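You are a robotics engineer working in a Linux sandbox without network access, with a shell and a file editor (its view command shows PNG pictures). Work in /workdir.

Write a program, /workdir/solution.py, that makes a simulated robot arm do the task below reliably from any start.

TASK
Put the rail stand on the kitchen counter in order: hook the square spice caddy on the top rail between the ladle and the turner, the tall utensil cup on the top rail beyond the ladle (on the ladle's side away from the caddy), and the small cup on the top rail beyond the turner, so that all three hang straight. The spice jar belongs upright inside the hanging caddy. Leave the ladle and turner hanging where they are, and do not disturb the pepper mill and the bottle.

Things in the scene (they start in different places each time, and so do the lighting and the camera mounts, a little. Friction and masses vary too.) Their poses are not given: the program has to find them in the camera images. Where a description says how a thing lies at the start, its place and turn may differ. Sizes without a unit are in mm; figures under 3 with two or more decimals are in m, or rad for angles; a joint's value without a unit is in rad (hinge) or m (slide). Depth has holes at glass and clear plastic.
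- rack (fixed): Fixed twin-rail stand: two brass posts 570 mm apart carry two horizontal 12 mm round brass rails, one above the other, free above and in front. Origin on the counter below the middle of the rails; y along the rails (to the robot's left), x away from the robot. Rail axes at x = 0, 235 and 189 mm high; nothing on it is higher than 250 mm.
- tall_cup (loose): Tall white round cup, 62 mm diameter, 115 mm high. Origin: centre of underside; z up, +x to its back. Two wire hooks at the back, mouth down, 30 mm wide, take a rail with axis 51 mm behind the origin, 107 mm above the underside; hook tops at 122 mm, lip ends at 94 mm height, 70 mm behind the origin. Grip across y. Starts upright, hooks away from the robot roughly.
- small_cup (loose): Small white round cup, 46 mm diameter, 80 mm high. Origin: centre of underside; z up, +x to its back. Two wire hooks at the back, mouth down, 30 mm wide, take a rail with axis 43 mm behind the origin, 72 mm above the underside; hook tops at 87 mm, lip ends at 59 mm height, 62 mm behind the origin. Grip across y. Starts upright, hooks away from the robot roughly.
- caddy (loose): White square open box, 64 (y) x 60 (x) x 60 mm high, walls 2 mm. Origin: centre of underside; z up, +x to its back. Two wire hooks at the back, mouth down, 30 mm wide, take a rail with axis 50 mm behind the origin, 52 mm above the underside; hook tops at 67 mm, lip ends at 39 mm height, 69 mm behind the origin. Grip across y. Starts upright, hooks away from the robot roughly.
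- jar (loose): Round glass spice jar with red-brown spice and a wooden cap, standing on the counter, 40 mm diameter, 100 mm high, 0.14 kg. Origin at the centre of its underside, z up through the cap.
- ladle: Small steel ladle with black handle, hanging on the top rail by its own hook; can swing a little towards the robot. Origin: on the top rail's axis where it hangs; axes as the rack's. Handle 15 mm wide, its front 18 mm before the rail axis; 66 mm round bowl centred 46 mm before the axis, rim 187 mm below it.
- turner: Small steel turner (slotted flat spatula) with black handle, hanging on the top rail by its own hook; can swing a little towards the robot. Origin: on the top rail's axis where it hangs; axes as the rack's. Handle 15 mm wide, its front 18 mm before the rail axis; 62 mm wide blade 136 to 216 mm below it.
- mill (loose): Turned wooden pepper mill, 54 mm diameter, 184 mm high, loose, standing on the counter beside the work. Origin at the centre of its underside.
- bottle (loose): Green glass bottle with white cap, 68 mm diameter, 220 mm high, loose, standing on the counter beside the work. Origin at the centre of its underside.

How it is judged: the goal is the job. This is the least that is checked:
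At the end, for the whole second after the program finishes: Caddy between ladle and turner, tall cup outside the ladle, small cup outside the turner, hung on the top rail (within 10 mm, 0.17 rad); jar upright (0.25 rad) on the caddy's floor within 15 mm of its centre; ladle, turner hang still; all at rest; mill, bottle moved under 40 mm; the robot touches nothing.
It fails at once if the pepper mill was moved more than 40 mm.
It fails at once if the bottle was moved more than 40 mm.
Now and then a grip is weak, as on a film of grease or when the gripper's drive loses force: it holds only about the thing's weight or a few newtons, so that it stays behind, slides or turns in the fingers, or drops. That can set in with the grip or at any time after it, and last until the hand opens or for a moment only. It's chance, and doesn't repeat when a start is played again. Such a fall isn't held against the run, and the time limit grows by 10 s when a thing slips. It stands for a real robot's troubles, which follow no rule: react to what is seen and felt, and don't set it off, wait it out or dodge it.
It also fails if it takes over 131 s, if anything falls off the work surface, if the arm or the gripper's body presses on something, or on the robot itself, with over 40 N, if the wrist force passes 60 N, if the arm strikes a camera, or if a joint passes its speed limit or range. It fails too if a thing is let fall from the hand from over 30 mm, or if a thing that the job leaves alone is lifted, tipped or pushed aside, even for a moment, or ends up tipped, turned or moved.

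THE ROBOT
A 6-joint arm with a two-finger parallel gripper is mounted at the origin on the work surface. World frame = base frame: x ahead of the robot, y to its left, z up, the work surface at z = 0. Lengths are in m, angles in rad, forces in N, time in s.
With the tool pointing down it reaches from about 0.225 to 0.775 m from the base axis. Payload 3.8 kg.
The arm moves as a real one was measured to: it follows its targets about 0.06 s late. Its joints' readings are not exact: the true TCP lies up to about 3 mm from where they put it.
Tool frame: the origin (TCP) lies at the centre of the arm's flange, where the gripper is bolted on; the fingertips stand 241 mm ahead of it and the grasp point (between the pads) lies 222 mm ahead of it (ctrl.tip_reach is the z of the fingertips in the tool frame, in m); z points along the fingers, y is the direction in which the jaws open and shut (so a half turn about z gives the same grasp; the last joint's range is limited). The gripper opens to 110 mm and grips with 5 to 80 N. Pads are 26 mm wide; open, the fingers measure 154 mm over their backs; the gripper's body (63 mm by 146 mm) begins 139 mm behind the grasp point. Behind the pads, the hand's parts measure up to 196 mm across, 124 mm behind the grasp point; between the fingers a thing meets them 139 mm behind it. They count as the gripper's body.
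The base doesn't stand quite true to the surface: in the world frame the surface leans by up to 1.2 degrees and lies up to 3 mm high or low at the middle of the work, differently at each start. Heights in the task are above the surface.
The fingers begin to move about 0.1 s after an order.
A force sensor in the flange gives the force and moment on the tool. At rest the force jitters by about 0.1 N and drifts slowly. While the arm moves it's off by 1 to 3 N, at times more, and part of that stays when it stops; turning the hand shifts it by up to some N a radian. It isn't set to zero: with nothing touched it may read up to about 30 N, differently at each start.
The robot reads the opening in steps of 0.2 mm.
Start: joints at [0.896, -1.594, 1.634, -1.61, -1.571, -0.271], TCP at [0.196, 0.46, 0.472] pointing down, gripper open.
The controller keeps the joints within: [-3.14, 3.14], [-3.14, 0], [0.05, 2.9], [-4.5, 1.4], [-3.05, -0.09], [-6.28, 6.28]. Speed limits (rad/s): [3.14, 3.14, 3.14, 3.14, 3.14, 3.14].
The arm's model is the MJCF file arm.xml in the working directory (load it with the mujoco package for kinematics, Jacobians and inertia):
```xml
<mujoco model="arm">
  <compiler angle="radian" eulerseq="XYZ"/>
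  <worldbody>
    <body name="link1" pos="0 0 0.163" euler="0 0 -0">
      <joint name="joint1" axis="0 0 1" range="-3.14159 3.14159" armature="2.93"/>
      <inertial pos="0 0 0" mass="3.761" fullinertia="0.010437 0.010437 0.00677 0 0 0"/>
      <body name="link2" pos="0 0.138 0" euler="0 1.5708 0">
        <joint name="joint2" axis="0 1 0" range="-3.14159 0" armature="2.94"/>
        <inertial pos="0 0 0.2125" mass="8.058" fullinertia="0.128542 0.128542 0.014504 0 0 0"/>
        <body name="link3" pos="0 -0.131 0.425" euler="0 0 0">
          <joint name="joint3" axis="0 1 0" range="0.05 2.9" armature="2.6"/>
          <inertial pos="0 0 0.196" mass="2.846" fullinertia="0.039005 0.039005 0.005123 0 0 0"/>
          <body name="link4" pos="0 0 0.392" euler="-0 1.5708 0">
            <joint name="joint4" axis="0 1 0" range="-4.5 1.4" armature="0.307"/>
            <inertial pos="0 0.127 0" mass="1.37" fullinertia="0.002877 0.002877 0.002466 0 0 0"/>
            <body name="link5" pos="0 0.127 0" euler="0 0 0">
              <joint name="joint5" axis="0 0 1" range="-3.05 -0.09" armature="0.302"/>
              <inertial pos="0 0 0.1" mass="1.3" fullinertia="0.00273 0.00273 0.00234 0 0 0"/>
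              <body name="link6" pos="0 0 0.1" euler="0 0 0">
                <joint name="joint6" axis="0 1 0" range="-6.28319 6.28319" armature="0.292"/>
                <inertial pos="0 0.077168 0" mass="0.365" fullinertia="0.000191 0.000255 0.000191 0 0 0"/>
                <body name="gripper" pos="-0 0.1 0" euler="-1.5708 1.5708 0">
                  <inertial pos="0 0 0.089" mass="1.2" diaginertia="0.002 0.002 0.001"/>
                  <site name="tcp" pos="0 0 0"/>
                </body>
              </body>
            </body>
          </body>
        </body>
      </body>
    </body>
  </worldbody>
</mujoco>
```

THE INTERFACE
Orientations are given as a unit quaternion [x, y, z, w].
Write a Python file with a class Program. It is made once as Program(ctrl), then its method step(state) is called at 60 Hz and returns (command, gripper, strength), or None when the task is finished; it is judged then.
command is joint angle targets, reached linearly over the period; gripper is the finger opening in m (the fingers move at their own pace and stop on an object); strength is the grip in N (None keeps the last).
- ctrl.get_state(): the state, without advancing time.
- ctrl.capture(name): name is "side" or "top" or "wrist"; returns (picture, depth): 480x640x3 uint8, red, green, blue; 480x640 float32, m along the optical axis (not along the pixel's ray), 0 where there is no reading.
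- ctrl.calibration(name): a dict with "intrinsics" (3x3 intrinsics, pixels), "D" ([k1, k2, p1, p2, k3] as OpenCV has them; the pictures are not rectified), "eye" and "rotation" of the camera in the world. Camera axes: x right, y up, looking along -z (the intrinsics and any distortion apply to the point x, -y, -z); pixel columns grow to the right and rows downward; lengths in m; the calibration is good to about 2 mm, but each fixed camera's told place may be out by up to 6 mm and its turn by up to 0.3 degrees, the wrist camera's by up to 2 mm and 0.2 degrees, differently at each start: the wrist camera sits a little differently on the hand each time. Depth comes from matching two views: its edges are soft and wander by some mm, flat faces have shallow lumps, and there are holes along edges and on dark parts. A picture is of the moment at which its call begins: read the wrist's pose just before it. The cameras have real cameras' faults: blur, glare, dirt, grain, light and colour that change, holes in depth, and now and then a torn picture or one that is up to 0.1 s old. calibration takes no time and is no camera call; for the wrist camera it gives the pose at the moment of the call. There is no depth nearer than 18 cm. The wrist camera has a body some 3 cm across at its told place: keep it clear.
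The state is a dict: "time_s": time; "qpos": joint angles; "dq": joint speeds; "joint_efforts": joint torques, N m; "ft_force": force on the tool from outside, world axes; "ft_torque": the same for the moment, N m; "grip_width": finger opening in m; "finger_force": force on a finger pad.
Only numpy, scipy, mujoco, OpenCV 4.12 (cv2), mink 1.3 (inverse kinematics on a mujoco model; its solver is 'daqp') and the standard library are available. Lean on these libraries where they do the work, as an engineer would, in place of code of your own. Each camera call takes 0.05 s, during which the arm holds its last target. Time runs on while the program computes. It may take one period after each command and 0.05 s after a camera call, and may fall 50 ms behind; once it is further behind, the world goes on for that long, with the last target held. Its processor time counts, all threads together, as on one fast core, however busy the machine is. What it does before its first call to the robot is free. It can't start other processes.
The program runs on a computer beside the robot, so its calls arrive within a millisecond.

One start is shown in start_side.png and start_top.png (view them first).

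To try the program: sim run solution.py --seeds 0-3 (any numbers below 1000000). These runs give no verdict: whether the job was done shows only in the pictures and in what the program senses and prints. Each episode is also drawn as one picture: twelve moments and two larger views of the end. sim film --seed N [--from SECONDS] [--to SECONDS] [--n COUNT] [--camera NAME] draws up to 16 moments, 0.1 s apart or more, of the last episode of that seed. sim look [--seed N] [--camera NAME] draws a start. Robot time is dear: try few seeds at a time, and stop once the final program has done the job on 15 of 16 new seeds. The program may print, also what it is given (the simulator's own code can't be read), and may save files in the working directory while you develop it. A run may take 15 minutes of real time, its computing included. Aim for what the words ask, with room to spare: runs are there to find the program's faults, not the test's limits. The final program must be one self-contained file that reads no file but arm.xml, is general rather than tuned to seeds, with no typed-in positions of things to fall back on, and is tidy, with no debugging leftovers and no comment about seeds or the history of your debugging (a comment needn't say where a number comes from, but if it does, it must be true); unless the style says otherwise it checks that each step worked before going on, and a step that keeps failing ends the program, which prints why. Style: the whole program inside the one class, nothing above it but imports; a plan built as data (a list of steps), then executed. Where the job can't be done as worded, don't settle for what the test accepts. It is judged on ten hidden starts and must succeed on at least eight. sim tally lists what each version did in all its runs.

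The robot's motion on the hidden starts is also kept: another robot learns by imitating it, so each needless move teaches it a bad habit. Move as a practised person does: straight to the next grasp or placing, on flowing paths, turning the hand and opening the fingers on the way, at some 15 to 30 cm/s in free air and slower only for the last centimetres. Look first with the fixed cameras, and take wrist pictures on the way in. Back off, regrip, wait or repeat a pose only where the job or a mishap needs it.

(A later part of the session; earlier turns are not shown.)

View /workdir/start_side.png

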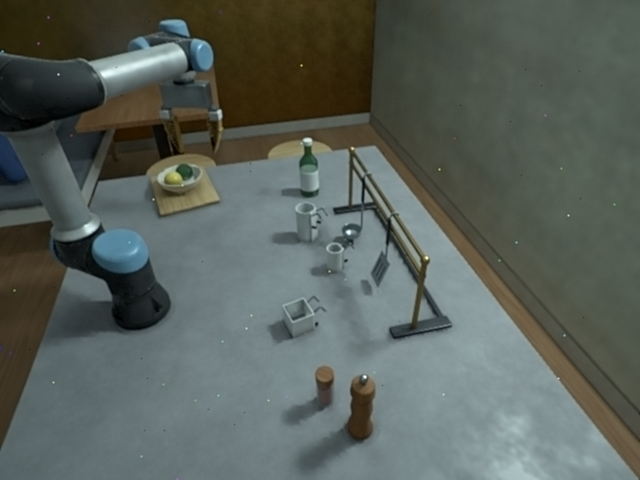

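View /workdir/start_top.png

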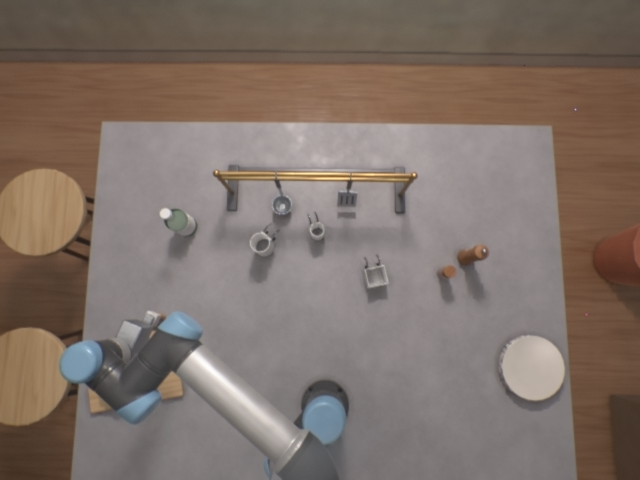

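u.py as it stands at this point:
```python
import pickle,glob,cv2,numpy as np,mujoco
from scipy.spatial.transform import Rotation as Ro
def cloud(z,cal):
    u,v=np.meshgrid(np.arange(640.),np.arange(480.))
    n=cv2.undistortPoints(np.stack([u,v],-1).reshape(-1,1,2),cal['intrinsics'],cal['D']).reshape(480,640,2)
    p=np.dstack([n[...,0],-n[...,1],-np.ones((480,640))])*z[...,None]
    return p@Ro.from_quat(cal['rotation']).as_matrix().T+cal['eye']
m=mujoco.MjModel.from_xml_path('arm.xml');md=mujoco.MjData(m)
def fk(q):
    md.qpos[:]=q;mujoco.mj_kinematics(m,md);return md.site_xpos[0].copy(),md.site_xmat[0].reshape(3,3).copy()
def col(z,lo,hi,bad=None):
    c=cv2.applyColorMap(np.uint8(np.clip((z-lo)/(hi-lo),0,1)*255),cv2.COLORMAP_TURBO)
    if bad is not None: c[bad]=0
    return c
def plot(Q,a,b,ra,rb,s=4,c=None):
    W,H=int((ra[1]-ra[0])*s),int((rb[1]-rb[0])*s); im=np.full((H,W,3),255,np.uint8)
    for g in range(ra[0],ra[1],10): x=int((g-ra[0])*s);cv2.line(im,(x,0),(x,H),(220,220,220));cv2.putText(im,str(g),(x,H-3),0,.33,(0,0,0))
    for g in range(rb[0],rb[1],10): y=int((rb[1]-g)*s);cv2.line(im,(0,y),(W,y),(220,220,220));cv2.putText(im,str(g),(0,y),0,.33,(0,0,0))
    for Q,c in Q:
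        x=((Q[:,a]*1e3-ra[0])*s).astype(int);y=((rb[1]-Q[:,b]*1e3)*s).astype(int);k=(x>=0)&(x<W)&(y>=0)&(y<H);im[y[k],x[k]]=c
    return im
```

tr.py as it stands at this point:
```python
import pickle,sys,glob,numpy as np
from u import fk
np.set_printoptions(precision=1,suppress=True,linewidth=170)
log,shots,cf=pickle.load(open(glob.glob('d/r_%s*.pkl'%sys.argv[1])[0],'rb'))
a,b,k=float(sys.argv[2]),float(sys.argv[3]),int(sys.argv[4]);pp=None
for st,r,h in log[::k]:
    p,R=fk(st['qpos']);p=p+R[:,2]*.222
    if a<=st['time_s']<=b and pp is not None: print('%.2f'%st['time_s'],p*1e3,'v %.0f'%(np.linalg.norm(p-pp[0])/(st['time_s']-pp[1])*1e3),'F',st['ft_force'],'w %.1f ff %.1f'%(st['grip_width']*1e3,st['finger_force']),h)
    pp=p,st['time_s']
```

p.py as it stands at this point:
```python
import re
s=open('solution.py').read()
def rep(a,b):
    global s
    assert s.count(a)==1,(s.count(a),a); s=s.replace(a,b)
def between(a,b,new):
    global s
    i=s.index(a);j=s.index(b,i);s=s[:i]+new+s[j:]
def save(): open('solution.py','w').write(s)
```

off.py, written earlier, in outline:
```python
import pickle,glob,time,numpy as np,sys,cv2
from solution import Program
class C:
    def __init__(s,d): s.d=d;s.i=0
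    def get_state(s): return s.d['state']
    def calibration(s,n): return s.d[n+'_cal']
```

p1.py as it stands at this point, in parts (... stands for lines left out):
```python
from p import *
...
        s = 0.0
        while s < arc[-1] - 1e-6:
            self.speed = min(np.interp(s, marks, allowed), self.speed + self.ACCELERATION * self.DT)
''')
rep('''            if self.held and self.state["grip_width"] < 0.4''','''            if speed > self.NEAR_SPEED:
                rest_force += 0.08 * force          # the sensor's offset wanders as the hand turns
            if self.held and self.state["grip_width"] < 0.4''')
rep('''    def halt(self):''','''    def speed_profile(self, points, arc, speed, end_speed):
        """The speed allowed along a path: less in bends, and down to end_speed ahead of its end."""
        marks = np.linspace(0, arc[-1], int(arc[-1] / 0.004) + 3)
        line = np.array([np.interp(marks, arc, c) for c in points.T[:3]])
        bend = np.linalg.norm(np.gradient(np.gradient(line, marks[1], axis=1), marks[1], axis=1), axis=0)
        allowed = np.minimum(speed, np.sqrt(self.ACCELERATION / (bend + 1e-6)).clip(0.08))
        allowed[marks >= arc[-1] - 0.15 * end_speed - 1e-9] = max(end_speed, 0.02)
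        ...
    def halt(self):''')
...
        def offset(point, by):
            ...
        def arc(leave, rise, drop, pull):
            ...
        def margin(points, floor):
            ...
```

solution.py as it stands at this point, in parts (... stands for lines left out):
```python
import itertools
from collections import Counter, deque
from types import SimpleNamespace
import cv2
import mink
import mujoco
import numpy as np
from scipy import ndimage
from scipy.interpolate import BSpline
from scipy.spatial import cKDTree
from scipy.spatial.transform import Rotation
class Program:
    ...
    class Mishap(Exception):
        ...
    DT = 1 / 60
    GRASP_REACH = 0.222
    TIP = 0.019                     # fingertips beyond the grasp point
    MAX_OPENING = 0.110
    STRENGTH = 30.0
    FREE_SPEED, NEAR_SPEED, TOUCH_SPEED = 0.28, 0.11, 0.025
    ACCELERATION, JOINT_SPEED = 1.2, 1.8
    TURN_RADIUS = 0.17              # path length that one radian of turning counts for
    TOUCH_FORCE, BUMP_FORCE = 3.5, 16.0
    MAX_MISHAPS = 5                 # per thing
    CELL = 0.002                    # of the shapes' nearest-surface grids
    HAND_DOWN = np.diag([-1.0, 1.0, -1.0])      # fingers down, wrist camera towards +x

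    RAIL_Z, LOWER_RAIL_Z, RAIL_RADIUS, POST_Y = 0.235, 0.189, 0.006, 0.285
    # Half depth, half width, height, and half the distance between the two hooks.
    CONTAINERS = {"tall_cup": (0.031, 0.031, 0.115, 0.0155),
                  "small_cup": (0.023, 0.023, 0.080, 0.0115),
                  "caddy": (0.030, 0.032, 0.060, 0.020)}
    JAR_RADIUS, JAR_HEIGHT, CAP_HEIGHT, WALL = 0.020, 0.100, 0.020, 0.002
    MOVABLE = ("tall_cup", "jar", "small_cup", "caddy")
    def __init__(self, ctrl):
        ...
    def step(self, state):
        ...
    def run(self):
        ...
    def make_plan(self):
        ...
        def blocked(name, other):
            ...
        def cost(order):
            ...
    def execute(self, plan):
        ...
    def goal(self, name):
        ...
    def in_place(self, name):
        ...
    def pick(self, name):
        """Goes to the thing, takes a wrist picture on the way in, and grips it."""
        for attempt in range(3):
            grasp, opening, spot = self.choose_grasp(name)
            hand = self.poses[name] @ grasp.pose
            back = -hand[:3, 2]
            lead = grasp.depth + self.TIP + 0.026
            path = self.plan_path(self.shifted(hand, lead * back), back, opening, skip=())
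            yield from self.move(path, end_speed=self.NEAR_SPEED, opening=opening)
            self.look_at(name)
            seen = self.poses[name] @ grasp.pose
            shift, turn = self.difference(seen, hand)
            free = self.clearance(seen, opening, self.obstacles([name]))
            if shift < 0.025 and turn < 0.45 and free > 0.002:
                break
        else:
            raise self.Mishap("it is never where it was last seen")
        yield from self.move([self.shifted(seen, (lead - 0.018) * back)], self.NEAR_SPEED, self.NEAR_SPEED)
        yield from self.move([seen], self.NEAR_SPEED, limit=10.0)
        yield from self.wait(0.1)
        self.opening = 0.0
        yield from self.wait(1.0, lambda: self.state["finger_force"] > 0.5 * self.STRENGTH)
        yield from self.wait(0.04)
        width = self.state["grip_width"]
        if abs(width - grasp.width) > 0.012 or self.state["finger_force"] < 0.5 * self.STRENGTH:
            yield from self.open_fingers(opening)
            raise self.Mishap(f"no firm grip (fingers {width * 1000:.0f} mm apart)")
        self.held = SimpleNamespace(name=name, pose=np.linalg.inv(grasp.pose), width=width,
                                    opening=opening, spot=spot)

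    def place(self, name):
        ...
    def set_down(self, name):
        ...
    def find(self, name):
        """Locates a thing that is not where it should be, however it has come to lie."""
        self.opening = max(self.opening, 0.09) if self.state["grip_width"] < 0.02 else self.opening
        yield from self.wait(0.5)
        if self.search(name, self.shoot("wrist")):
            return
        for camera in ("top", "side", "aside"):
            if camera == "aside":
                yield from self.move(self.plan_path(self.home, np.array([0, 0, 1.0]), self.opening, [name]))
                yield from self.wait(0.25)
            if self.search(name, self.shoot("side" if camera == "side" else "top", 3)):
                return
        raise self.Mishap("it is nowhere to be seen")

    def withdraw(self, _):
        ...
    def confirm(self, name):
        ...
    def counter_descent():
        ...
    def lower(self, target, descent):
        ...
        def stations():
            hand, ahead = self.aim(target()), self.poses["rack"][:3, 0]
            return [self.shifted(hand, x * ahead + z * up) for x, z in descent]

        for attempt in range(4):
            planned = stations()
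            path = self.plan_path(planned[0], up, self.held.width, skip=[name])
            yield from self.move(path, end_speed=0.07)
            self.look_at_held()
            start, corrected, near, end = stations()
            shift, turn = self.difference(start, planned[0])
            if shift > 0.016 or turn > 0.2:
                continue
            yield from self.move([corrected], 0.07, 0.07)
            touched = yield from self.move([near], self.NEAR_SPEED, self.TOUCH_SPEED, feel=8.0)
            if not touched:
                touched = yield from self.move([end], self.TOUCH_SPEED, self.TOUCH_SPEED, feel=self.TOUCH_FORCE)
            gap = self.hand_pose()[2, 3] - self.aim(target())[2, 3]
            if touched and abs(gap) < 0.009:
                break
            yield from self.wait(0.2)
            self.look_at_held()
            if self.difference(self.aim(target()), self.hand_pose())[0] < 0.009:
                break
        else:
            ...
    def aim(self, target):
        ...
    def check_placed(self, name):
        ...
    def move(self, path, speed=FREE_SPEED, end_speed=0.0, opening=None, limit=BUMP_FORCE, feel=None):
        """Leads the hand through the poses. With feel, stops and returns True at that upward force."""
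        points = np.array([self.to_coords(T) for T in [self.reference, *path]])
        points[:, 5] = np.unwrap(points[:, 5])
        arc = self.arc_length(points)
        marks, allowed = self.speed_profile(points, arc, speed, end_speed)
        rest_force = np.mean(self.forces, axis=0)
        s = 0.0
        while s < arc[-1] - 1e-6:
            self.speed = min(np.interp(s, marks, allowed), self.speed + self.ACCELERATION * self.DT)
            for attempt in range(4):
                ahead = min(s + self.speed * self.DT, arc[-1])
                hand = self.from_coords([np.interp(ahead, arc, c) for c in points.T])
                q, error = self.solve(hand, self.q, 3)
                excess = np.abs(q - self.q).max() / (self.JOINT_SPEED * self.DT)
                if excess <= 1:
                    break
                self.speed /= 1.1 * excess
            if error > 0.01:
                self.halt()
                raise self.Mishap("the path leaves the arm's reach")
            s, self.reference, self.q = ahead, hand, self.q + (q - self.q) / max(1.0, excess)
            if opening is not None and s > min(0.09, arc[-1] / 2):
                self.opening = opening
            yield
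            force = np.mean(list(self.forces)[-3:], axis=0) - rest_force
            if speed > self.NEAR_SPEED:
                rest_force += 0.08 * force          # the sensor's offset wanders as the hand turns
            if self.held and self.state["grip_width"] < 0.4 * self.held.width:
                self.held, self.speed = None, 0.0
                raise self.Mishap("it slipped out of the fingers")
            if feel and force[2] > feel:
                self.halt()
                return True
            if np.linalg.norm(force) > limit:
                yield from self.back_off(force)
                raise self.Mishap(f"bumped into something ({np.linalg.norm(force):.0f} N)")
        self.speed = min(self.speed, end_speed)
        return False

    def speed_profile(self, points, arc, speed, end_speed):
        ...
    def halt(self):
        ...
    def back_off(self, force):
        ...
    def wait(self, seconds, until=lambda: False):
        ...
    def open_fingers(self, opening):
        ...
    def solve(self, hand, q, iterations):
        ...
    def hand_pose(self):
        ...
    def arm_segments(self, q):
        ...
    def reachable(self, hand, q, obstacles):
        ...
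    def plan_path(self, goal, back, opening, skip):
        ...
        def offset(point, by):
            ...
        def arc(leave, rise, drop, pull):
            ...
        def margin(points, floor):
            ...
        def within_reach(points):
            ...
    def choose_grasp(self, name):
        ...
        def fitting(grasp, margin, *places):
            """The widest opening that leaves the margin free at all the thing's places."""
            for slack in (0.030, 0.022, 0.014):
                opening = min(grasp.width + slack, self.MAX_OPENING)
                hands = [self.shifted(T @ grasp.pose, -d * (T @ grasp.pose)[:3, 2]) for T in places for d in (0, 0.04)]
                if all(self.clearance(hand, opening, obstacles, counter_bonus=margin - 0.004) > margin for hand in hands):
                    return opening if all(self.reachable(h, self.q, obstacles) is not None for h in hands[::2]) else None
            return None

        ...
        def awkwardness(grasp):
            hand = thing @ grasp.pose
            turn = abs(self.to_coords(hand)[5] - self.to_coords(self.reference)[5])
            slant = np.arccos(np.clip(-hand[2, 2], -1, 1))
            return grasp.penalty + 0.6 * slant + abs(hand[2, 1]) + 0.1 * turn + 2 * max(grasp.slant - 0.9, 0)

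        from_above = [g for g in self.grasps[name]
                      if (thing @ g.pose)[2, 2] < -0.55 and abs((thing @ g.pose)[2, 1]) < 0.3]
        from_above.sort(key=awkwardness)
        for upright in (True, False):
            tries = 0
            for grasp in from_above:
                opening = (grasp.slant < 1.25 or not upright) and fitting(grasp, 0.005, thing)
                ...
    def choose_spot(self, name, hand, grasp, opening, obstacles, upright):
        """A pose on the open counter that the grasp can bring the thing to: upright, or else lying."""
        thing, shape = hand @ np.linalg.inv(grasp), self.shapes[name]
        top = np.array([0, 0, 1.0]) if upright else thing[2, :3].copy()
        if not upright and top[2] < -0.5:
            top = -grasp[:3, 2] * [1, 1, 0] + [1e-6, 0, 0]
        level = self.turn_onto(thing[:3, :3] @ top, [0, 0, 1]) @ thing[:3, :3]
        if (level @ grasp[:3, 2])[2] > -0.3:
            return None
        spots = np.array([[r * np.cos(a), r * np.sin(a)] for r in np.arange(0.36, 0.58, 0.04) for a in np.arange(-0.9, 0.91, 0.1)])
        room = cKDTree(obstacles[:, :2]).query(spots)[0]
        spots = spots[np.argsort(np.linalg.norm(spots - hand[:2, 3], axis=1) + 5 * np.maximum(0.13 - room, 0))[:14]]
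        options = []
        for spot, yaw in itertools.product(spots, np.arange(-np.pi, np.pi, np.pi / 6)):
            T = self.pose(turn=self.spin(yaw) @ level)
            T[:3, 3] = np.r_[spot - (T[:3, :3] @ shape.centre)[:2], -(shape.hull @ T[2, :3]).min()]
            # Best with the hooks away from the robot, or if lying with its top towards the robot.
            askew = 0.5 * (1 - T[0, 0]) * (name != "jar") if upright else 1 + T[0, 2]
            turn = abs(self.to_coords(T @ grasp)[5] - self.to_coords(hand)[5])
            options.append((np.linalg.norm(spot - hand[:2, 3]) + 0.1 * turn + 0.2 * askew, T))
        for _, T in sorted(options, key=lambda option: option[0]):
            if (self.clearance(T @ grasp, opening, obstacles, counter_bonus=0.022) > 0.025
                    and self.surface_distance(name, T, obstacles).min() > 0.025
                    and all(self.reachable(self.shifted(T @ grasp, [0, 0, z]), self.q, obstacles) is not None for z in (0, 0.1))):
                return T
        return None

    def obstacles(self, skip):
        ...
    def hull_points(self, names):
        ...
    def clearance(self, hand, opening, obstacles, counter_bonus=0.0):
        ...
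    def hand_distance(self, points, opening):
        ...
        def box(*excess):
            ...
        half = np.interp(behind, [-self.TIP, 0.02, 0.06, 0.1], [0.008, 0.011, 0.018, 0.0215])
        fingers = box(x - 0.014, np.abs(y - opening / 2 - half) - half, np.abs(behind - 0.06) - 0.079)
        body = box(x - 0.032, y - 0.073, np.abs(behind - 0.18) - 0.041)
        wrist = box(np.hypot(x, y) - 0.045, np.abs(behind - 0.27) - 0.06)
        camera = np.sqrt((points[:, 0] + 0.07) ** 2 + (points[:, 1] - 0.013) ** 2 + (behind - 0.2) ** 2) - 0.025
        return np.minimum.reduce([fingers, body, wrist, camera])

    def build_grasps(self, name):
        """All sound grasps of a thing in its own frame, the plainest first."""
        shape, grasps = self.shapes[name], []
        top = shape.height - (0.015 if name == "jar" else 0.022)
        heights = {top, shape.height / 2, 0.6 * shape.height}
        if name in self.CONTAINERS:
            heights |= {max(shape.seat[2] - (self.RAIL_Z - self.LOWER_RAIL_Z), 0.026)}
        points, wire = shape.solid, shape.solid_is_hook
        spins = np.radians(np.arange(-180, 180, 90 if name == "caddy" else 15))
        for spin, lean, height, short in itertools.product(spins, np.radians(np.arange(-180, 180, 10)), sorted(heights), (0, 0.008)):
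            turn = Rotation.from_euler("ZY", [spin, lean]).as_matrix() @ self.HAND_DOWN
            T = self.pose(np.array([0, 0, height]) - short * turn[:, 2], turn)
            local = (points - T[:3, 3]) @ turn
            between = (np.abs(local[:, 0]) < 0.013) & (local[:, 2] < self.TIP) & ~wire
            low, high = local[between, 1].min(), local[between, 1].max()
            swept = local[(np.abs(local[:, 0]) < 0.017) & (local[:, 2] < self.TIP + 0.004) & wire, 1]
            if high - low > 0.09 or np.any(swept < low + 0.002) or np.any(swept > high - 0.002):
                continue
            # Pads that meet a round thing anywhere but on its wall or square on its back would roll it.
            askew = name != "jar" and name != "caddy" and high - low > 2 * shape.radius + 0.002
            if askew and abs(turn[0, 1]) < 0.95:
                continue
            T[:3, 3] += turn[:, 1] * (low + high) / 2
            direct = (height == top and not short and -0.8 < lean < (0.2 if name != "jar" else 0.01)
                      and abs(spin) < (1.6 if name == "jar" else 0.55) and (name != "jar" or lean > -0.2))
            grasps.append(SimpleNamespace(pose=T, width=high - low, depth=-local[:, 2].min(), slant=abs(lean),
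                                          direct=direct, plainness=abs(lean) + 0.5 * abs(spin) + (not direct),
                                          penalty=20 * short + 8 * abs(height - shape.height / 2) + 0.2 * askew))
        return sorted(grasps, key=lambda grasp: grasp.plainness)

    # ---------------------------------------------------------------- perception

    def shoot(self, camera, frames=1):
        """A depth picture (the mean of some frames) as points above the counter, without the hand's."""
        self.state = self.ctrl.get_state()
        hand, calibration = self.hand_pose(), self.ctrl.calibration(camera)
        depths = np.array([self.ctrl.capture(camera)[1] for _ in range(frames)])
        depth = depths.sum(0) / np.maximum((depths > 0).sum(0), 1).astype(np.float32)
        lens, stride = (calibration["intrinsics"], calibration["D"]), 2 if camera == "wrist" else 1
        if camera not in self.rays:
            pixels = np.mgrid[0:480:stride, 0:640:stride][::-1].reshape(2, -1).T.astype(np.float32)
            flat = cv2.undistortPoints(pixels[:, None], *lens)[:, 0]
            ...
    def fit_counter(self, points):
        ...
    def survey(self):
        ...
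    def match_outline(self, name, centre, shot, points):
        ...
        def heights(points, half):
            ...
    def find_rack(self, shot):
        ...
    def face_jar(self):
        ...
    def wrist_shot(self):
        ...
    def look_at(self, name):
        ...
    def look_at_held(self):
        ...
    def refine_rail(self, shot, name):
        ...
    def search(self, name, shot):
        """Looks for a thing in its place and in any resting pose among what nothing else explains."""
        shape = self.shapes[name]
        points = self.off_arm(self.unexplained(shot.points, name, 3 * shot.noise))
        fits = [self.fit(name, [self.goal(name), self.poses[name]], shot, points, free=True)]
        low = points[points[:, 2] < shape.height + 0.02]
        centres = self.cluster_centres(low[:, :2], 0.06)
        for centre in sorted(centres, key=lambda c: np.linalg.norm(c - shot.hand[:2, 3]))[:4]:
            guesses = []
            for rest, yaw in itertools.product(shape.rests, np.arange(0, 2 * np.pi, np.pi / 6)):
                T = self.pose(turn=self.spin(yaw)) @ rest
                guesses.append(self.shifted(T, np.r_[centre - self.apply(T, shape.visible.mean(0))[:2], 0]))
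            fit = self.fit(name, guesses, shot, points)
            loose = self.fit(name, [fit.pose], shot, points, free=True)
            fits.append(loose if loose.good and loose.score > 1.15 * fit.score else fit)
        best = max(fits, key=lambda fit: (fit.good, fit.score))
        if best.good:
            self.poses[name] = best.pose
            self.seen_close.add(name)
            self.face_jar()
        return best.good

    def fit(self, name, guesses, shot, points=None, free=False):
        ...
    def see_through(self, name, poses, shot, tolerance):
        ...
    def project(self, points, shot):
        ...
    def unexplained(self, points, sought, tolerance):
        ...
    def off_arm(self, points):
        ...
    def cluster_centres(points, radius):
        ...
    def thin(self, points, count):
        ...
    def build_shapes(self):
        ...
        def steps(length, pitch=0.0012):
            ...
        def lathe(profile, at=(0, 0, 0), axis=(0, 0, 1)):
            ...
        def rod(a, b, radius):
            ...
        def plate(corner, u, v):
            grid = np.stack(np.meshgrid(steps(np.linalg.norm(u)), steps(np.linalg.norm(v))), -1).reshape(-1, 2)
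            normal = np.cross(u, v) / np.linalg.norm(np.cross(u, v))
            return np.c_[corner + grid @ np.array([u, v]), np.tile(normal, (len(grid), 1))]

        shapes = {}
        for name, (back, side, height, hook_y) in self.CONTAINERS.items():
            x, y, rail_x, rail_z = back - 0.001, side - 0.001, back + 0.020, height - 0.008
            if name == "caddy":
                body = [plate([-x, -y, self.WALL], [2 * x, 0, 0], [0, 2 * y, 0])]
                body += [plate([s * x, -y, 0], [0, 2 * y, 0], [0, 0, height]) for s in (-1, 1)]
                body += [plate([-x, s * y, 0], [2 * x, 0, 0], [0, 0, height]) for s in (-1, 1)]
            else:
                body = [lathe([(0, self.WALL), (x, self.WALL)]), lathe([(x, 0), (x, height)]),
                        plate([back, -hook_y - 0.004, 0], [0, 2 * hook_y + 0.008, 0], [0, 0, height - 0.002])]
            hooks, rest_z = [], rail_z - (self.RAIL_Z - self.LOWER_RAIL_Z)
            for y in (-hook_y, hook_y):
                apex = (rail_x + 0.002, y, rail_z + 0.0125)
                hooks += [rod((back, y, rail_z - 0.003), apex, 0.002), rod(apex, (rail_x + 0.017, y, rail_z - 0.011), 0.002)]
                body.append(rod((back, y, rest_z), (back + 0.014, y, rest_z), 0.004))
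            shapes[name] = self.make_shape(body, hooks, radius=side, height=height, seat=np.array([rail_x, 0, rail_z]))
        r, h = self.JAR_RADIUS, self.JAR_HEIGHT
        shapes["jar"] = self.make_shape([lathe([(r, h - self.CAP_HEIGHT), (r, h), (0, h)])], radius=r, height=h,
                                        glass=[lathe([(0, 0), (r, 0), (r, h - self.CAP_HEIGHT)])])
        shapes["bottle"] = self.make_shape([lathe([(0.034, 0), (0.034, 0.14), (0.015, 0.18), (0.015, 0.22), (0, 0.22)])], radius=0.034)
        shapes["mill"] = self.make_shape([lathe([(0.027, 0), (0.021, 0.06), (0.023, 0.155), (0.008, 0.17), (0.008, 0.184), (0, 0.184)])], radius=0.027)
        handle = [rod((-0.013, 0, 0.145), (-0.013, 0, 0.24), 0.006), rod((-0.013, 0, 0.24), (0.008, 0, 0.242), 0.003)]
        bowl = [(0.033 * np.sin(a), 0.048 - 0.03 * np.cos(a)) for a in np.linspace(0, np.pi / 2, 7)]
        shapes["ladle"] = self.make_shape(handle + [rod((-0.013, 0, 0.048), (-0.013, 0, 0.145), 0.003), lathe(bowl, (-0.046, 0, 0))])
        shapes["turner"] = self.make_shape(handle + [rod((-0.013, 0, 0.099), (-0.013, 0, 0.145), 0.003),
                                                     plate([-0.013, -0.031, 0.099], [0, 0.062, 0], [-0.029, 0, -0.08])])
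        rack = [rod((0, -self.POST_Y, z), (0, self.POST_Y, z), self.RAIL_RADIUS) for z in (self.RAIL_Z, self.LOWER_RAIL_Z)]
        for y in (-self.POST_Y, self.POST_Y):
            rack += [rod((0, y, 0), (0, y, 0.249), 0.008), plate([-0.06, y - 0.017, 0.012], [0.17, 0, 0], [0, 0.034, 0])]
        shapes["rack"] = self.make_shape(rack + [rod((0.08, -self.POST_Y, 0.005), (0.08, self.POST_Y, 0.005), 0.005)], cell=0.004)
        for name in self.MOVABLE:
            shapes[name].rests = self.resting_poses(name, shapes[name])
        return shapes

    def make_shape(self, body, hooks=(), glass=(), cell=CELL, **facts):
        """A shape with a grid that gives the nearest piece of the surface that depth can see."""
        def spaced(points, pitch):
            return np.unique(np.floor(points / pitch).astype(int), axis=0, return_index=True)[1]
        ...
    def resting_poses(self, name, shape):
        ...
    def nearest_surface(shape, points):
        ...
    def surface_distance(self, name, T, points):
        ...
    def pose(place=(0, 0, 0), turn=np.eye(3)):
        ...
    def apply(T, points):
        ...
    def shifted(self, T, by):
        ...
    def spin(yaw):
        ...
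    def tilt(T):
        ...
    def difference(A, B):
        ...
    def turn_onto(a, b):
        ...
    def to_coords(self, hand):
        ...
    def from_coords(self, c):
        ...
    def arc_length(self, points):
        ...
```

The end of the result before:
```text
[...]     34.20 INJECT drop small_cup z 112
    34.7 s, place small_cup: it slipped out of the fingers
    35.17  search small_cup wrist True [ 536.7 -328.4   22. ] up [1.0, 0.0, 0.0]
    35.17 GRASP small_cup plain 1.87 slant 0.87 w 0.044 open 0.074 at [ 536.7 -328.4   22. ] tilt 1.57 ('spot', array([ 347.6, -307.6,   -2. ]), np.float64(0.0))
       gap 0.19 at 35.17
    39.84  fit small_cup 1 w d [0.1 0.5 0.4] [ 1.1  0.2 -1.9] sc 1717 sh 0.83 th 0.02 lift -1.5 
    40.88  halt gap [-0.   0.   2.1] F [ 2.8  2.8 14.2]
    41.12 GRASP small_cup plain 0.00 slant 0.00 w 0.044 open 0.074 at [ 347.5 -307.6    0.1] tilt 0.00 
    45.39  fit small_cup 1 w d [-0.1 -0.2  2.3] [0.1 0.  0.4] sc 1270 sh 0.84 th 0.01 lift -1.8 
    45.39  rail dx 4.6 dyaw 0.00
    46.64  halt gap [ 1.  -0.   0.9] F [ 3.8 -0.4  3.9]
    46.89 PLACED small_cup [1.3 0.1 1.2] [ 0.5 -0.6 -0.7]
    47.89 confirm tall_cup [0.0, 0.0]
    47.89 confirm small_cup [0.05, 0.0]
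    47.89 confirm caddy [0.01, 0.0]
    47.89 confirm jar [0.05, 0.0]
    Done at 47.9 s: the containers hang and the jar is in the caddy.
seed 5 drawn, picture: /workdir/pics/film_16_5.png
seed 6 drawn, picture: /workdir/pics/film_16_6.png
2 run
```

```bash
cd /workdir; cat > sh.py <<'E'
import pickle,sys,glob,numpy as np,cv2
from u import col
from solution import Program as B
ims=[]
for a in sys.argv[1:]:
    i,t=a.split(':');log,shots,cf=pickle.load(open(glob.glob('d/r_%s*.pkl'%i)[0],'rb'))
    st,sh,poses,held=min(shots,key=lambda s:abs(s[0]['time_s']-float(t)))
    z=sh.nearest;im=col(z,np.percentile(z[z>0],1),np.percentile(z[z>0],70 if sh.camera!='wrist' else 99),z==0)
    b=B.__new__(B);uv=b.project(sh.points,sh)[0].astype(int);im[uv[:,1].clip(0,479),uv[:,0].clip(0,639)]=255;ims.append(im);print(sh.hand[:3,3],st['grip_width'])
while len(ims)%2: ims.append(ims[0]*0)
cv2.imwrite('d/a.png',np.vstack([np.hstack(ims[i:i+2]) for i in range(0,len(ims),2)]))
E
python sh.py 22915_12379:16.46 22915_12379:16.58 22915_12380:4.29 22915_12380:4.39; python tr.py 22915_12380 3.1 4.4 3
```

View /workdir/d/a.png

```text
[ 0.63244618 -0.00912223  0.28665327] 0.00042
[ 0.6324414  -0.00913579  0.28659706] 0.00042
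[0.46112664 0.28721303 0.201099  ] 0.00042
[0.46112769 0.28722668 0.2009372 ] 0.00042
3.11 [398.6 350.5 101. ] v 0 F [ 1.2 -2.2 -0.4] w 60.5 ff 30.0 tall_cup
3.16 [398.5 350.5 101.2] v 5 F [ 0.8 -1.7 -1.7] w 60.5 ff 30.0 tall_cup
3.21 [398.4 350.4 102.3] v 23 F [ 1.1 -2.1 -2. ] w 60.5 ff 30.0 tall_cup
3.26 [398.4 350.3 105.4] v 61 F [ 0.6 -2.3 -3.5] w 60.5 ff 30.0 tall_cup
3.31 [398.4 350.3 111.1] v 114 F [ 0.9 -2.  -3.8] w 60.5 ff 30.0 tall_cup
3.36 [398.6 350.3 119.3] v 164 F [ 1.4 -1.8 -2.3] w 60.5 ff 30.0 tall_cup
3.41 [398.9 350.4 129. ] v 193 F [ 0.4 -1.2 -1.2] w 60.5 ff 30.0 tall_cup
3.46 [399.5 350.3 138.6] v 194 F [ 0.2 -1.5  1.7] w 65.3 ff 0.0 tall_cup
3.51 [400.7 349.4 147.3] v 176 F [ 0.5 -1.2  0.2] w 67.4 ff 0.0 tall_cup
3.56 [403.3 346.8 154.9] v 168 F [-0.7 -1.9 -0.2] w 68.0 ff 0.0 tall_cup
3.61 [408.  342.2 162.1] v 194 F [-1.1 -1.7  0.8] w 68.2 ff 0.0 tall_cup
3.66 [414.6 335.8 169.5] v 236 F [-1.2 -1.4  0.5] w 66.8 ff 0.0 tall_cup
3.71 [422.6 328.  176.9] v 267 F [-0.2 -1.6  0.6] w 54.2 ff 0.0 tall_cup
3.76 [431.1 319.6 184.1] v 279 F [ 0.9 -2.6  1. ] w 36.1 ff 0.0 tall_cup
3.81 [439.9 311.  190.9] v 281 F [ 0.7 -2.2  0.9] w 16.4 ff 0.0 None
3.86 [448.6 302.4 197.3] v 277 F [ 1.2 -1.7  0.7] w 5.7 ff 0.0 None
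3.91 [456.2 294.8 202.7] v 241 F [ 2.  -2.3  1. ] w 2.1 ff 0.0 None
3.96 [461.4 289.6 206.3] v 164 F [ 3.4 -3.1  1.4] w 0.6 ff 0.0 None
4.01 [463.8 287.2 207.9] v 74 F [ 1.9 -2.6  1.1] w 0.4 ff 0.0 None
4.06 [464.1 286.7 208.1] v 13 F [ 1.1 -1.6  1.2] w 0.4 ff 0.0 None
4.11 [464.  286.8 208.1] v 3 F [ 1.1 -1.6  1. ] w 0.4 ff 0.0 None
4.16 [463.9 286.9 208. ] v 4 F [ 1.1 -1.4  0.7] w 0.4 ff 0.0 None
4.21 [463.8 286.9 208. ] v 1 F [ 0.8 -1.5  0.8] w 0.4 ff 0.0 None
4.26 [463.8 286.9 208. ] v 1 F [ 0.8 -1.7  0.6] w 0.4 ff 0.0 None
```

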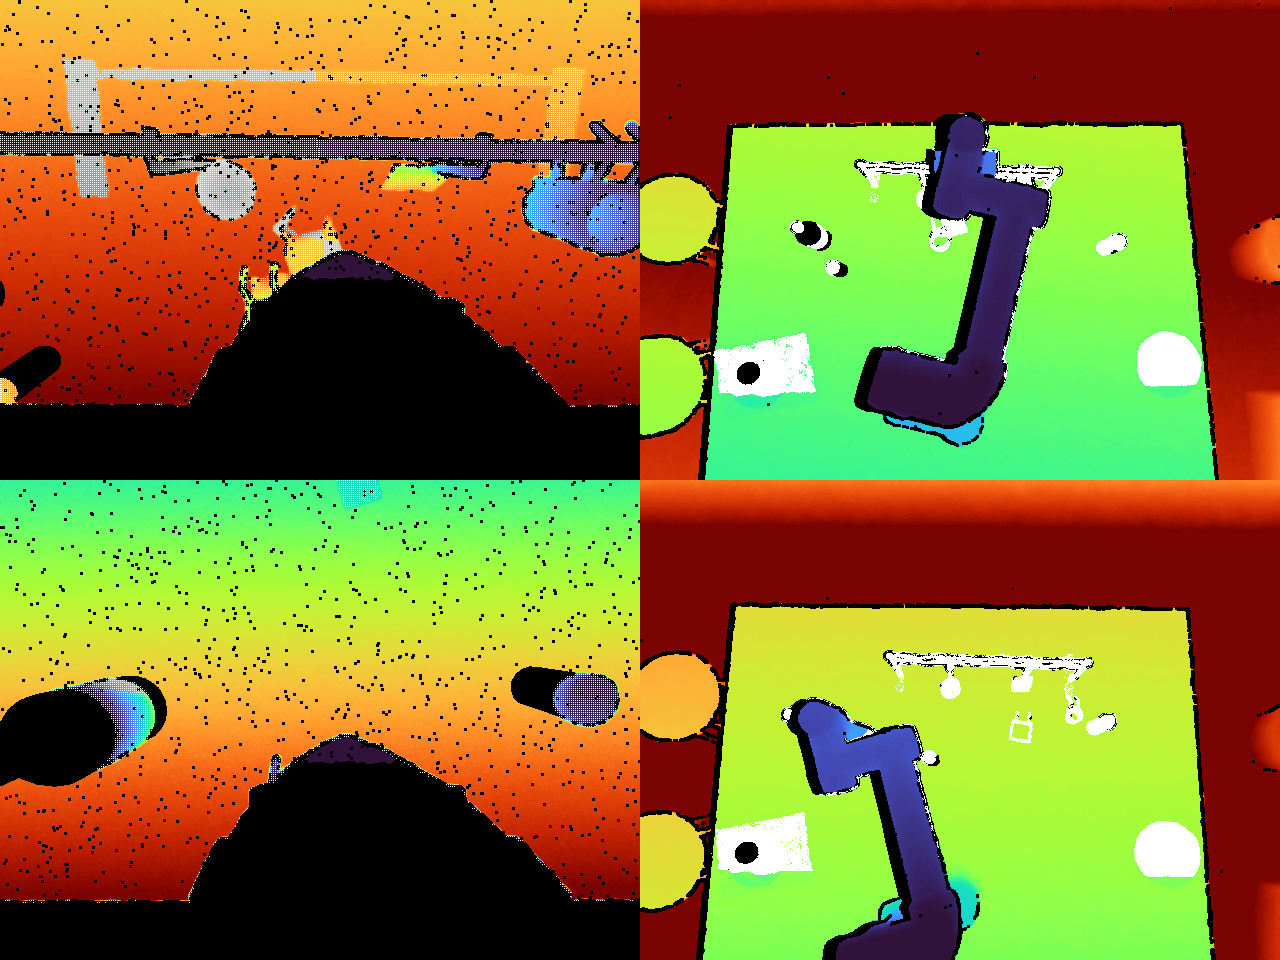

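```bash
cd /workdir; cat > p1.py <<'E'
from p import *
rep('''            if self.held and self.state["grip_width"] < 0.4 * self.held.width:
                self.held, self.speed = None, 0.0
                raise self.Mishap("it slipped out of the fingers")
''','''            self.check_grip()
''')
rep('''    def speed_profile(''','''    def check_grip(self):
        if not self.held:
            return
        closed = self.held.width - self.state["grip_width"]
        if closed > 0.7 * self.held.width or closed > 0.012 and self.state["finger_force"] < 0.1:
            self.poses[self.held.name] = self.hand_pose() @ self.held.pose
            self.held, self.speed, self.opening = None, 0.0, self.MAX_OPENING
            raise self.Mishap("it slipped out of the fingers")

    def speed_profile(''')
between('        self.opening = max(self.opening, 0.09)','        raise self.Mishap("it is nowhere','''        yield from self.wait(0.5)
        for camera in ("wrist", "side", "top", None):
            if camera is None:                      # the arm itself may be hiding it
                yield from self.move(self.plan_path(self.home, np.array([0, 0, 1.0]), self.MAX_OPENING, [name]))
                yield from self.wait(0.25)
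            shot = self.shoot(camera or "top", 1 if camera == "wrist" else 3)
            if self.search(name, shot):
                for other in self.MOVABLE:          # it may have knocked another over
                    if other != name and self.see_through(other, self.poses[other][None], shot, 0.02)[0] > 0.3:
                        self.search(other, shot)
                return
''')
rep('''            fit = self.fit(name, guesses, shot, points)
            loose = self.fit(name, [fit.pose], shot, points, free=True)
            fits.append(loose if loose.good and loose.score > 1.15 * fit.score else fit)
''','''            fit = self.fit(name, guesses, shot, points)
            if shot.camera == "wrist":
                leaning = self.fit(name, [fit.pose], shot, points, free=True)
                fit = leaning if leaning.good and leaning.score > 1.15 * fit.score else fit
            fits.append(fit)
''')
rep('''            if self.difference(self.aim(target()), self.hand_pose())[0] < 0.009:
                break
''','''            # A weak grip gives way instead of passing on the touch: let go if the thing has arrived.
            offset = np.linalg.inv(target()) @ self.poses[name]
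            support = self.shapes[name].seat if self.held.spot is None else self.shapes[name].centre
            if np.linalg.norm(self.apply(offset, support) - support) < 0.009 and self.tilt(offset) < (0.2 if name == "jar" else 0.45):
                break
''')
rep("radius=r, height=h,\n","radius=r, height=h, seat=np.zeros(3),\n")
rep('''        if abs(width - grasp.width) > 0.012 or self.state["finger_force"] < 0.5 * self.STRENGTH:
''','''        if abs(width - grasp.width) > 0.016 or self.state["finger_force"] < 0.5 * self.STRENGTH:
            grasp.penalty += 0.5
''')
between('    def build_grasps','    # ---------------------------------------------------------------- perception','''    def build_grasps(self, name):
        """All sound grasps of a thing in its own frame, the plainest first."""
        shape, grasps = self.shapes[name], []
        top = shape.height - (0.015 if name == "jar" else 0.022)
        stand_offs = shape.seat[2] - (self.RAIL_Z - self.LOWER_RAIL_Z)
        heights = sorted({top, shape.height / 2, max(stand_offs, 0.026) if name != "jar" else 0.065})
        body, hooks = shape.solid[~shape.solid_is_hook], shape.solid[shape.solid_is_hook]
        spins, leans = np.arange(-180, 180, 90 if name == "caddy" else 15), np.arange(-180, 180, 10)
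        for spin, lean, height, short in itertools.product(np.radians(spins), np.radians(leans), heights, (0, 0.008)):
            turn = Rotation.from_euler("ZY", [spin, lean]).as_matrix() @ self.HAND_DOWN
            T = self.pose(np.array([0, 0, height]) - short * turn[:, 2], turn)
            x, y, z = ((body - T[:3, 3]) @ turn).T
            # The width between the pads must not hang on what only their edges would meet.
            surely, maybe = (y[(np.abs(x) < 0.013 + e) & (z < self.TIP + e)] for e in (-0.004, 0.003))
            width = np.ptp(maybe)
            if width > 0.09 or width - np.ptp(surely) > 0.003:
                continue
            # Pads that meet a cup anywhere but on its wall or square on its back would roll it.
            on_back = name != "caddy" and width > 2 * shape.radius + 0.002
            if on_back and abs(turn[0, 1]) < 0.95:
                continue
            T[:3, 3] += turn[:, 1] * (maybe.min() + maybe.max()) / 2
            wire, openings = (hooks - T[:3, 3]) @ turn, []
            for slack in (0.0, 0.014, 0.022, 0.030):
                if len(wire) and self.hand_distance(wire, width + slack).min() < 0.002:
                    break
                openings.append(min(width + slack, self.MAX_OPENING))
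            if len(openings) < 2:
                continue
            most_spin, most_lean = (1.6, 0.2) if name == "jar" else (0.55, 0.8)
            direct = height == top and not short and -most_lean < lean < 0.2 and abs(spin) < most_spin
            grasps.append(SimpleNamespace(pose=T, width=width, openings=openings[:0:-1], depth=-z.min(), slant=abs(lean),
                                          direct=direct, plainness=abs(lean) + 0.5 * abs(spin) + (not direct),
                                          penalty=20 * short + 8 * abs(height - shape.height / 2) + 0.2 * on_back))
        return sorted(grasps, key=lambda grasp: grasp.plainness)

''')
rep('''            for slack in (0.030, 0.022, 0.014):
                opening = min(grasp.width + slack, self.MAX_OPENING)
                hands = [self.shifted(T @ grasp.pose, -d * (T @ grasp.pose)[:3, 2]) for T in places for d in (0, 0.04)]
''','''            hands = [T @ grasp.pose @ self.pose([0, 0, -back]) for T in places for back in (0, 0.04)]
            for opening in grasp.openings:
''')
rep("opening = (grasp.slant < 1.25 or not upright) and fitting","opening = (grasp.slant < self.MAX_SLANT + self.shapes[name].rock or not upright) and fitting")
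rep('''        if (level @ grasp[:3, 2])[2] > -0.3:
            return None
''','''        # Where the hand would lie too flat, the thing is set on an edge, from which it rocks upright.
        fingers = level @ grasp[:3, 2]
        slant = np.arccos(np.clip(-fingers[2], -1, 1))
        rock = np.clip(slant - 0.9, 0, shape.rock * upright)
        if slant - rock > self.MAX_SLANT:
            return None
        level = cv2.Rodrigues(rock * np.cross(fingers, [0, 0, -1]) / (np.sin(slant) + 1e-9))[0] @ level
''')
rep("    MAX_MISHAPS = 5 ","    MAX_SLANT = 1.2                 # of the hand from the vertical\n    MAX_MISHAPS = 5 ")
rep('''            shapes[name].rests = self.resting_poses(name, shapes[name])
''','''            shape = shapes[name]
            shape.rests = self.resting_poses(name, shape)
            shape.rock = 0.55 * np.arctan(2 * shape.radius / shape.height)      # well short of tipping over
''')
rep("-(shape.hull @ T[2, :3]).min()]\n            # Best","-(shape.solid @ T[2, :3]).min()]\n            # Best")
save()
E
python p1.py; cat > offr.py <<'E'
from off import *
from types import SimpleNamespace as NS
from collections import Counter
fs=sorted(glob.glob('d/s_*.pkl'));D=[pickle.load(open(f,'rb')) for f in fs]
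t=time.time();P=Program(C(D[0]));print(time.time()-t,{k:(len(v),int(sum(g.direct for g in v))) for k,v in P.grasps.items()});rng=np.random.default_rng(1);res=Counter();q0=P.q.copy();T_=[]
ups={'jar':[(1,0,0),(0,1e-6,-1)],'caddy':[(1,0,0),(0,1,0),(0,-1,0),(0.15,1e-6,-1),(-1,0,.65)],'tall_cup':[(-.23,1,0),(-.23,-1,0),(1,0,0),(.1,1e-6,-1),(-1,0,.3)],'small_cup':[(-.2,1,0),(-.2,-1,0),(1,0,0),(.12,1e-6,-1),(-1,0,.6)]}
for d in D:
  P.ctrl=C(d);P.state=dict(d['state']);P.q=q0;P.held=None;P.survey();base=dict(P.poses)
  for n in P.MOVABLE:
    for up in ups[n]:
     for rep in range(2):
      P.poses=dict(base);P.held=None
      if n=='jar': P.poses['caddy']=P.goal('caddy')
      while 1:
        R=P.spin(rng.uniform(-3.14,3.14))@P.turn_onto(up,[0,0,1]);c=P.apply(P.poses['rack'],np.array([rng.uniform(-.25,-.05),rng.uniform(-.3,.3),0]))
        T=P.pose(c-R@P.shapes[n].centre,R);T[2,3]=-(P.shapes[n].solid@R[2]).min()
        if P.surface_distance(n,T,P.obstacles([n])).min()>.006: break
      P.poses[n]=T;P.reference=P.pose([c[0]-.01,c[1],.32],P.HAND_DOWN);P.q=P.solve(P.reference,q0,50)[0];P.state['grip_width']=.11;k=0;t=time.process_time()
      try:
        for k in range(4):
          stage='grasp';g,o,spot=P.choose_grasp(n);h=P.poses[n]@g.pose
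          def go(path):
            for x in path[::4]: P.q,e=P.solve(x,P.q,8);assert e<.005,'ik'
            P.reference=path[-1]
          stage='in';go(P.plan_path(P.shifted(h,-(g.depth+.045)*h[:3,2]),-h[:3,2],o,()));go([h])
          P.held=NS(name=n,pose=np.linalg.inv(g.pose));P.state['grip_width']=g.width
          tg=P.goal(n) if spot is None else spot
          stage='carry';go(P.plan_path(P.shifted(tg@g.pose,[-.013*(spot is None and n!='jar'),0,.092 if spot is None and n=='jar' else .042]),np.array([0,0,1.]),g.width,[n]));go([tg@g.pose]);P.held=None;P.state['grip_width']=o
          if spot is None: break
          if P.tilt(spot)<.7: R=P.turn_onto(spot[:3,2],[0,0,1])@spot[:3,:3];spot=P.pose([*spot[:2,3],0],R)
          P.poses[n]=spot;P.face_jar()
        else: raise Exception('loop')
        res[n,up,k]+=1
      except Exception as e: res[n,up,'F %d %s %s'%(k,stage,str(e)[:20])]+=1;print(n,up,k,stage,e,P.apply(np.linalg.inv(P.poses['rack']),c)[:2],T[:2,2])
      T_.append(time.process_time()-t)
for k in sorted(res,key=str): print(k,res[k])
print(np.percentile(T_,[50,90,100]))
E
OMP_NUM_THREADS=1 OPENBLAS_NUM_THREADS=1 python offr.py
```

```text
4.127212047576904 {'tall_cup': (2190, 30), 'jar': (5184, 39), 'small_cup': (1786, 26), 'caddy': (564, 6)}
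tall_cup (-0.23, 1, 0) 0 in no clear path [-0.0599 -0.2135] [ 0.2958 -0.9552]
jar (1, 0, 0) 0 grasp no grasp is clear of the things around it [-0.1478  0.1518] [-0.9982 -0.0596]
jar (1, 0, 0) 1 in no clear path [-0.2117  0.1814] [ 0.2301 -0.9732]
jar (0, 1e-06, -1) 0 grasp no grasp is clear of the things around it [-0.2337  0.2131] [-0.  0.]
jar (0, 1e-06, -1) 0 in no clear path [-0.0747 -0.0169] [0. 0.]
small_cup (-0.2, -1, 0) 0 grasp no grasp is clear of the things around it [-0.1153  0.2515] [-0.042  -0.9991]
small_cup (1, 0, 0) 0 in no clear path [-0.175 -0.11 ] [0.5108 0.8597]
caddy (1, 0, 0) 0 grasp no grasp is clear of the things around it [-0.1984  0.1579] [0.8955 0.445 ]
caddy (0, 1, 0) 0 grasp no grasp is clear of the things around it [-0.0951  0.1747] [0.1784 0.984 ]
caddy (0.15, 1e-06, -1) 0 in no clear path [-0.2074 -0.2204] [-0.148   0.0108]
caddy (-1, 0, 0.65) 0 grasp no grasp is clear of the things around it [-0.1697 -0.1229] [-0.8179  0.1843]
tall_cup (-0.23, 1, 0) 0 in no clear path [-0.172   0.2848] [0.698  0.7161]
tall_cup (0.1, 1e-06, -1) 0 in no clear path [-0.1756 -0.0138] [-0.094   0.0326]
tall_cup (-1, 0, 0.3) 1 in no clear path [-0.0917  0.0631] [ 0.7296 -0.6206]
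jar (1, 0, 0) 0 grasp no grasp is clear of the things around it [-0.0934 -0.1492] [-0.2348  0.972 ]
jar (1, 0, 0) 0 grasp no grasp is clear of the things around it [-0.0574  0.024 ] [0.8898 0.4564]
jar (0, 1e-06, -1) 0 grasp no grasp is clear of the things around it [-0.1442  0.0669] [0. 0.]
jar (0, 1e-06, -1) 0 grasp no grasp is clear of the things around it [-0.2183  0.2712] [ 0. -0.]
small_cup (-0.2, 1, 0) 0 grasp no grasp is clear of the things around it [-0.1779 -0.2438] [-0.808   0.5892]
small_cup (1, 0, 0) 0 in no clear path [-0.246  -0.2509] [-0.7531  0.6579]
small_cup (0.12, 1e-06, -1) 0 in no clear path [-0.1867 -0.2871] [ 0.089  -0.0792]
small_cup (0.12, 1e-06, -1) 2 in no clear path [-0.2376 -0.2442] [ 0.0548 -0.1058]
caddy (0.15, 1e-06, -1) 0 in no clear path [-0.1399  0.0344] [-0.0253  0.1462]
tall_cup (-0.23, 1, 0) 0 carry no clear path [-0.1729  0.0363] [-0.5468  0.8373]
tall_cup (-0.23, -1, 0) 1 in no clear path [-0.1347  0.1833] [ 0.9961 -0.0883]
tall_cup (0.1, 1e-06, -1) 0 in no clear path [-0.1542  0.0247] [-0.0985 -0.0138]
jar (0, 1e-06, -1) 0 grasp no grasp is clear of the things around it [-0.1793  0.026 ] [-0.  0.]
jar (0, 1e-06, -1) 0 grasp no grasp is clear of the things around it [-0.2255  0.2795] [-0. -0.]
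small_cup (-0.2, -1, 0) 0 grasp no grasp is clear of the things around it [-0.1567 -0.1361] [-0.9794 -0.2017]
caddy (0, -1, 0) 0 grasp no grasp is clear of the things around it [-0.0669 -0.2056] [ 0.8663 -0.4995]
tall_cup (-0.23, -1, 0) 1 in no clear path [-0.1377  0.1667] [ 0.8812 -0.4727]
jar (1, 0, 0) 0 grasp no grasp is clear of the things around it [-0.1652  0.0209] [0.646  0.7633]
jar (0, 1e-06, -1) 0 grasp no grasp is clear of the things around it [-0.1304 -0.0007] [-0. -0.]
small_cup (-0.2, 1, 0) 1 in no clear path [-0.1043 -0.2216] [ 0.7635 -0.6458]
small_cup (-0.2, 1, 0) 0 carry no clear path [-0.1061  0.0449] [ 0.9636 -0.2672]
small_cup (-1, 0, 0.6) 1 in no clear path [-0.1506 -0.1918] [ 0.6623 -0.5446]
caddy (0, 1, 0) 0 grasp no grasp is clear of the things around it [-0.243   0.1621] [-0.9965  0.0831]
caddy (0, -1, 0) 0 grasp no grasp is clear of the things around it [-0.2334  0.0898] [0.8175 0.5759]
caddy (-1, 0, 0.65) 0 grasp no grasp is clear of the things around it [-0.2493 -0.1726] [ 0.7645 -0.3442]
tall_cup (-1, 0, 0.3) 1 in no clear path [-0.0726  0.2014] [ 0.8728 -0.3945]
jar (1, 0, 0) 0 grasp no grasp is clear of the things around it [-0.1608  0.1381] [ 0.913  -0.4079]
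jar (0, 1e-06, -1) 0 in no clear path [-0.0891 -0.1289] [0. 0.]
small_cup (1, 0, 0) 0 grasp no grasp is clear of the things around it [-0.1863  0.176 ] [-0.5026  0.8645]
caddy (1, 0, 0) 0 grasp no grasp is clear of the things around it [-0.2026  0.1807] [ 0.4295 -0.903 ]
caddy (0, -1, 0) 0 grasp no grasp is clear of the things around it [-0.0893 -0.0225] [-0.2528 -0.9675]
tall_cup (-0.23, 1, 0) 1 in no clear path [-0.207   0.1176] [ 0.7777 -0.6287]
tall_cup (-0.23, -1, 0) 0 grasp no grasp is clear of the things around it [-0.1477  0.1358] [-0.1886 -0.982 ]
jar (1, 0, 0) 0 grasp no grasp is clear of the things around it [-0.0549  0.1928] [0.7005 0.7137]
small_cup (0.12, 1e-06, -1) 0 grasp no grasp is clear of the things around it [-0.239  -0.1645] [ 0.027  -0.1161]
small_cup (-1, 0, 0.6) 1 in no clear path [-0.1804  0.1865] [0.5945 0.618 ]
caddy (0, -1, 0) 0 grasp no grasp is clear of the things around it [-0.1783  0.1545] [-0.9999 -0.0121]
jar (0, 1e-06, -1) 0 grasp no grasp is clear of the things around it [-0.1537 -0.1884] [-0.  0.]
small_cup (-0.2, -1, 0) 0 grasp no grasp is clear of the things around it [-0.1131  0.1266] [-0.4743 -0.8804]
small_cup (0.12, 1e-06, -1) 0 in no clear path [-0.1179 -0.0552] [ 0.0562 -0.1051]
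small_cup (-1, 0, 0.6) 1 in no clear path [-0.1569  0.2322] [-0.2262  0.8271]
tall_cup (-0.23, 1, 0) 1 in no clear path [-0.1434  0.2849] [0.982  0.1887]
tall_cup (-0.23, -1, 0) 0 in no clear path [-0.1021  0.2663] [-0.1721  0.9851]
tall_cup (0.1, 1e-06, -1) 0 in no clear path [-0.062   0.0395] [-0.0545  0.0832]
jar (0, 1e-06, -1) 0 grasp no grasp is clear of the things around it [-0.1222  0.1963] [ 0. -0.]
jar (0, 1e-06, -1) 0 grasp no grasp is clear of the things around it [-0.1166  0.2124] [ 0. -0.]
small_cup (-0.2, 1, 0) 0 grasp no grasp is clear of the things around it [-0.2443  0.2197] [-0.9126  0.4088]
small_cup (0.12, 1e-06, -1) 0 in no clear path [-0.0819 -0.019 ] [-0.0463  0.1098]
('caddy', (-1, 0, 0.65), 'F 0 grasp no grasp is clear of') 2
('caddy', (-1, 0, 0.65), 1) 14
('caddy', (0, -1, 0), 'F 0 grasp no grasp is clear of') 4
('caddy', (0, -1, 0), 1) 12
('caddy', (0, 1, 0), 'F 0 grasp no grasp is clear of') 2
('caddy', (0, 1, 0), 1) 13
('caddy', (0, 1, 0), 2) 1
('caddy', (0.15, 1e-06, -1), 'F 0 in no clear path') 2
('caddy', (0.15, 1e-06, -1), 2) 14
('caddy', (1, 0, 0), 'F 0 grasp no grasp is clear of') 2
('caddy', (1, 0, 0), 1) 14
('jar', (0, 1e-06, -1), 'F 0 grasp no grasp is clear of') 9
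('jar', (0, 1e-06, -1), 'F 0 in no clear path') 2
('jar', (0, 1e-06, -1), 2) 5
('jar', (1, 0, 0), 'F 0 grasp no grasp is clear of') 6
('jar', (1, 0, 0), 'F 1 in no clear path') 1
('jar', (1, 0, 0), 1) 7
('jar', (1, 0, 0), 2) 2
('small_cup', (-0.2, -1, 0), 'F 0 grasp no grasp is clear of') 3
('small_cup', (-0.2, -1, 0), 1) 11
('small_cup', (-0.2, -1, 0), 2) 2
('small_cup', (-0.2, 1, 0), 'F 0 carry no clear path') 1
('small_cup', (-0.2, 1, 0), 'F 0 grasp no grasp is clear of') 2
('small_cup', (-0.2, 1, 0), 'F 1 in no clear path') 1
('small_cup', (-0.2, 1, 0), 1) 10
('small_cup', (-0.2, 1, 0), 2) 2
('small_cup', (-1, 0, 0.6), 'F 1 in no clear path') 3
('small_cup', (-1, 0, 0.6), 1) 13
('small_cup', (0.12, 1e-06, -1), 'F 0 grasp no grasp is clear of') 1
('small_cup', (0.12, 1e-06, -1), 'F 0 in no clear path') 3
('small_cup', (0.12, 1e-06, -1), 'F 2 in no clear path') 1
('small_cup', (0.12, 1e-06, -1), 2) 11
('small_cup', (1, 0, 0), 'F 0 grasp no grasp is clear of') 1
('small_cup', (1, 0, 0), 'F 0 in no clear path') 2
('small_cup', (1, 0, 0), 1) 12
('small_cup', (1, 0, 0), 2) 1
('tall_cup', (-0.23, -1, 0), 'F 0 grasp no grasp is clear of') 1
('tall_cup', (-0.23, -1, 0), 'F 0 in no clear path') 1
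('tall_cup', (-0.23, -1, 0), 'F 1 in no clear path') 2
('tall_cup', (-0.23, -1, 0), 1) 12
('tall_cup', (-0.23, 1, 0), 'F 0 carry no clear path') 1
('tall_cup', (-0.23, 1, 0), 'F 0 in no clear path') 2
('tall_cup', (-0.23, 1, 0), 'F 1 in no clear path') 2
('tall_cup', (-0.23, 1, 0), 1) 11
('tall_cup', (-1, 0, 0.3), 'F 1 in no clear path') 2
('tall_cup', (-1, 0, 0.3), 1) 14
('tall_cup', (0.1, 1e-06, -1), 'F 0 in no clear path') 3
('tall_cup', (0.1, 1e-06, -1), 2) 13
('tall_cup', (1, 0, 0), 1) 12
('tall_cup', (1, 0, 0), 2) 4
[0.2062 0.9484 4.4006]
```

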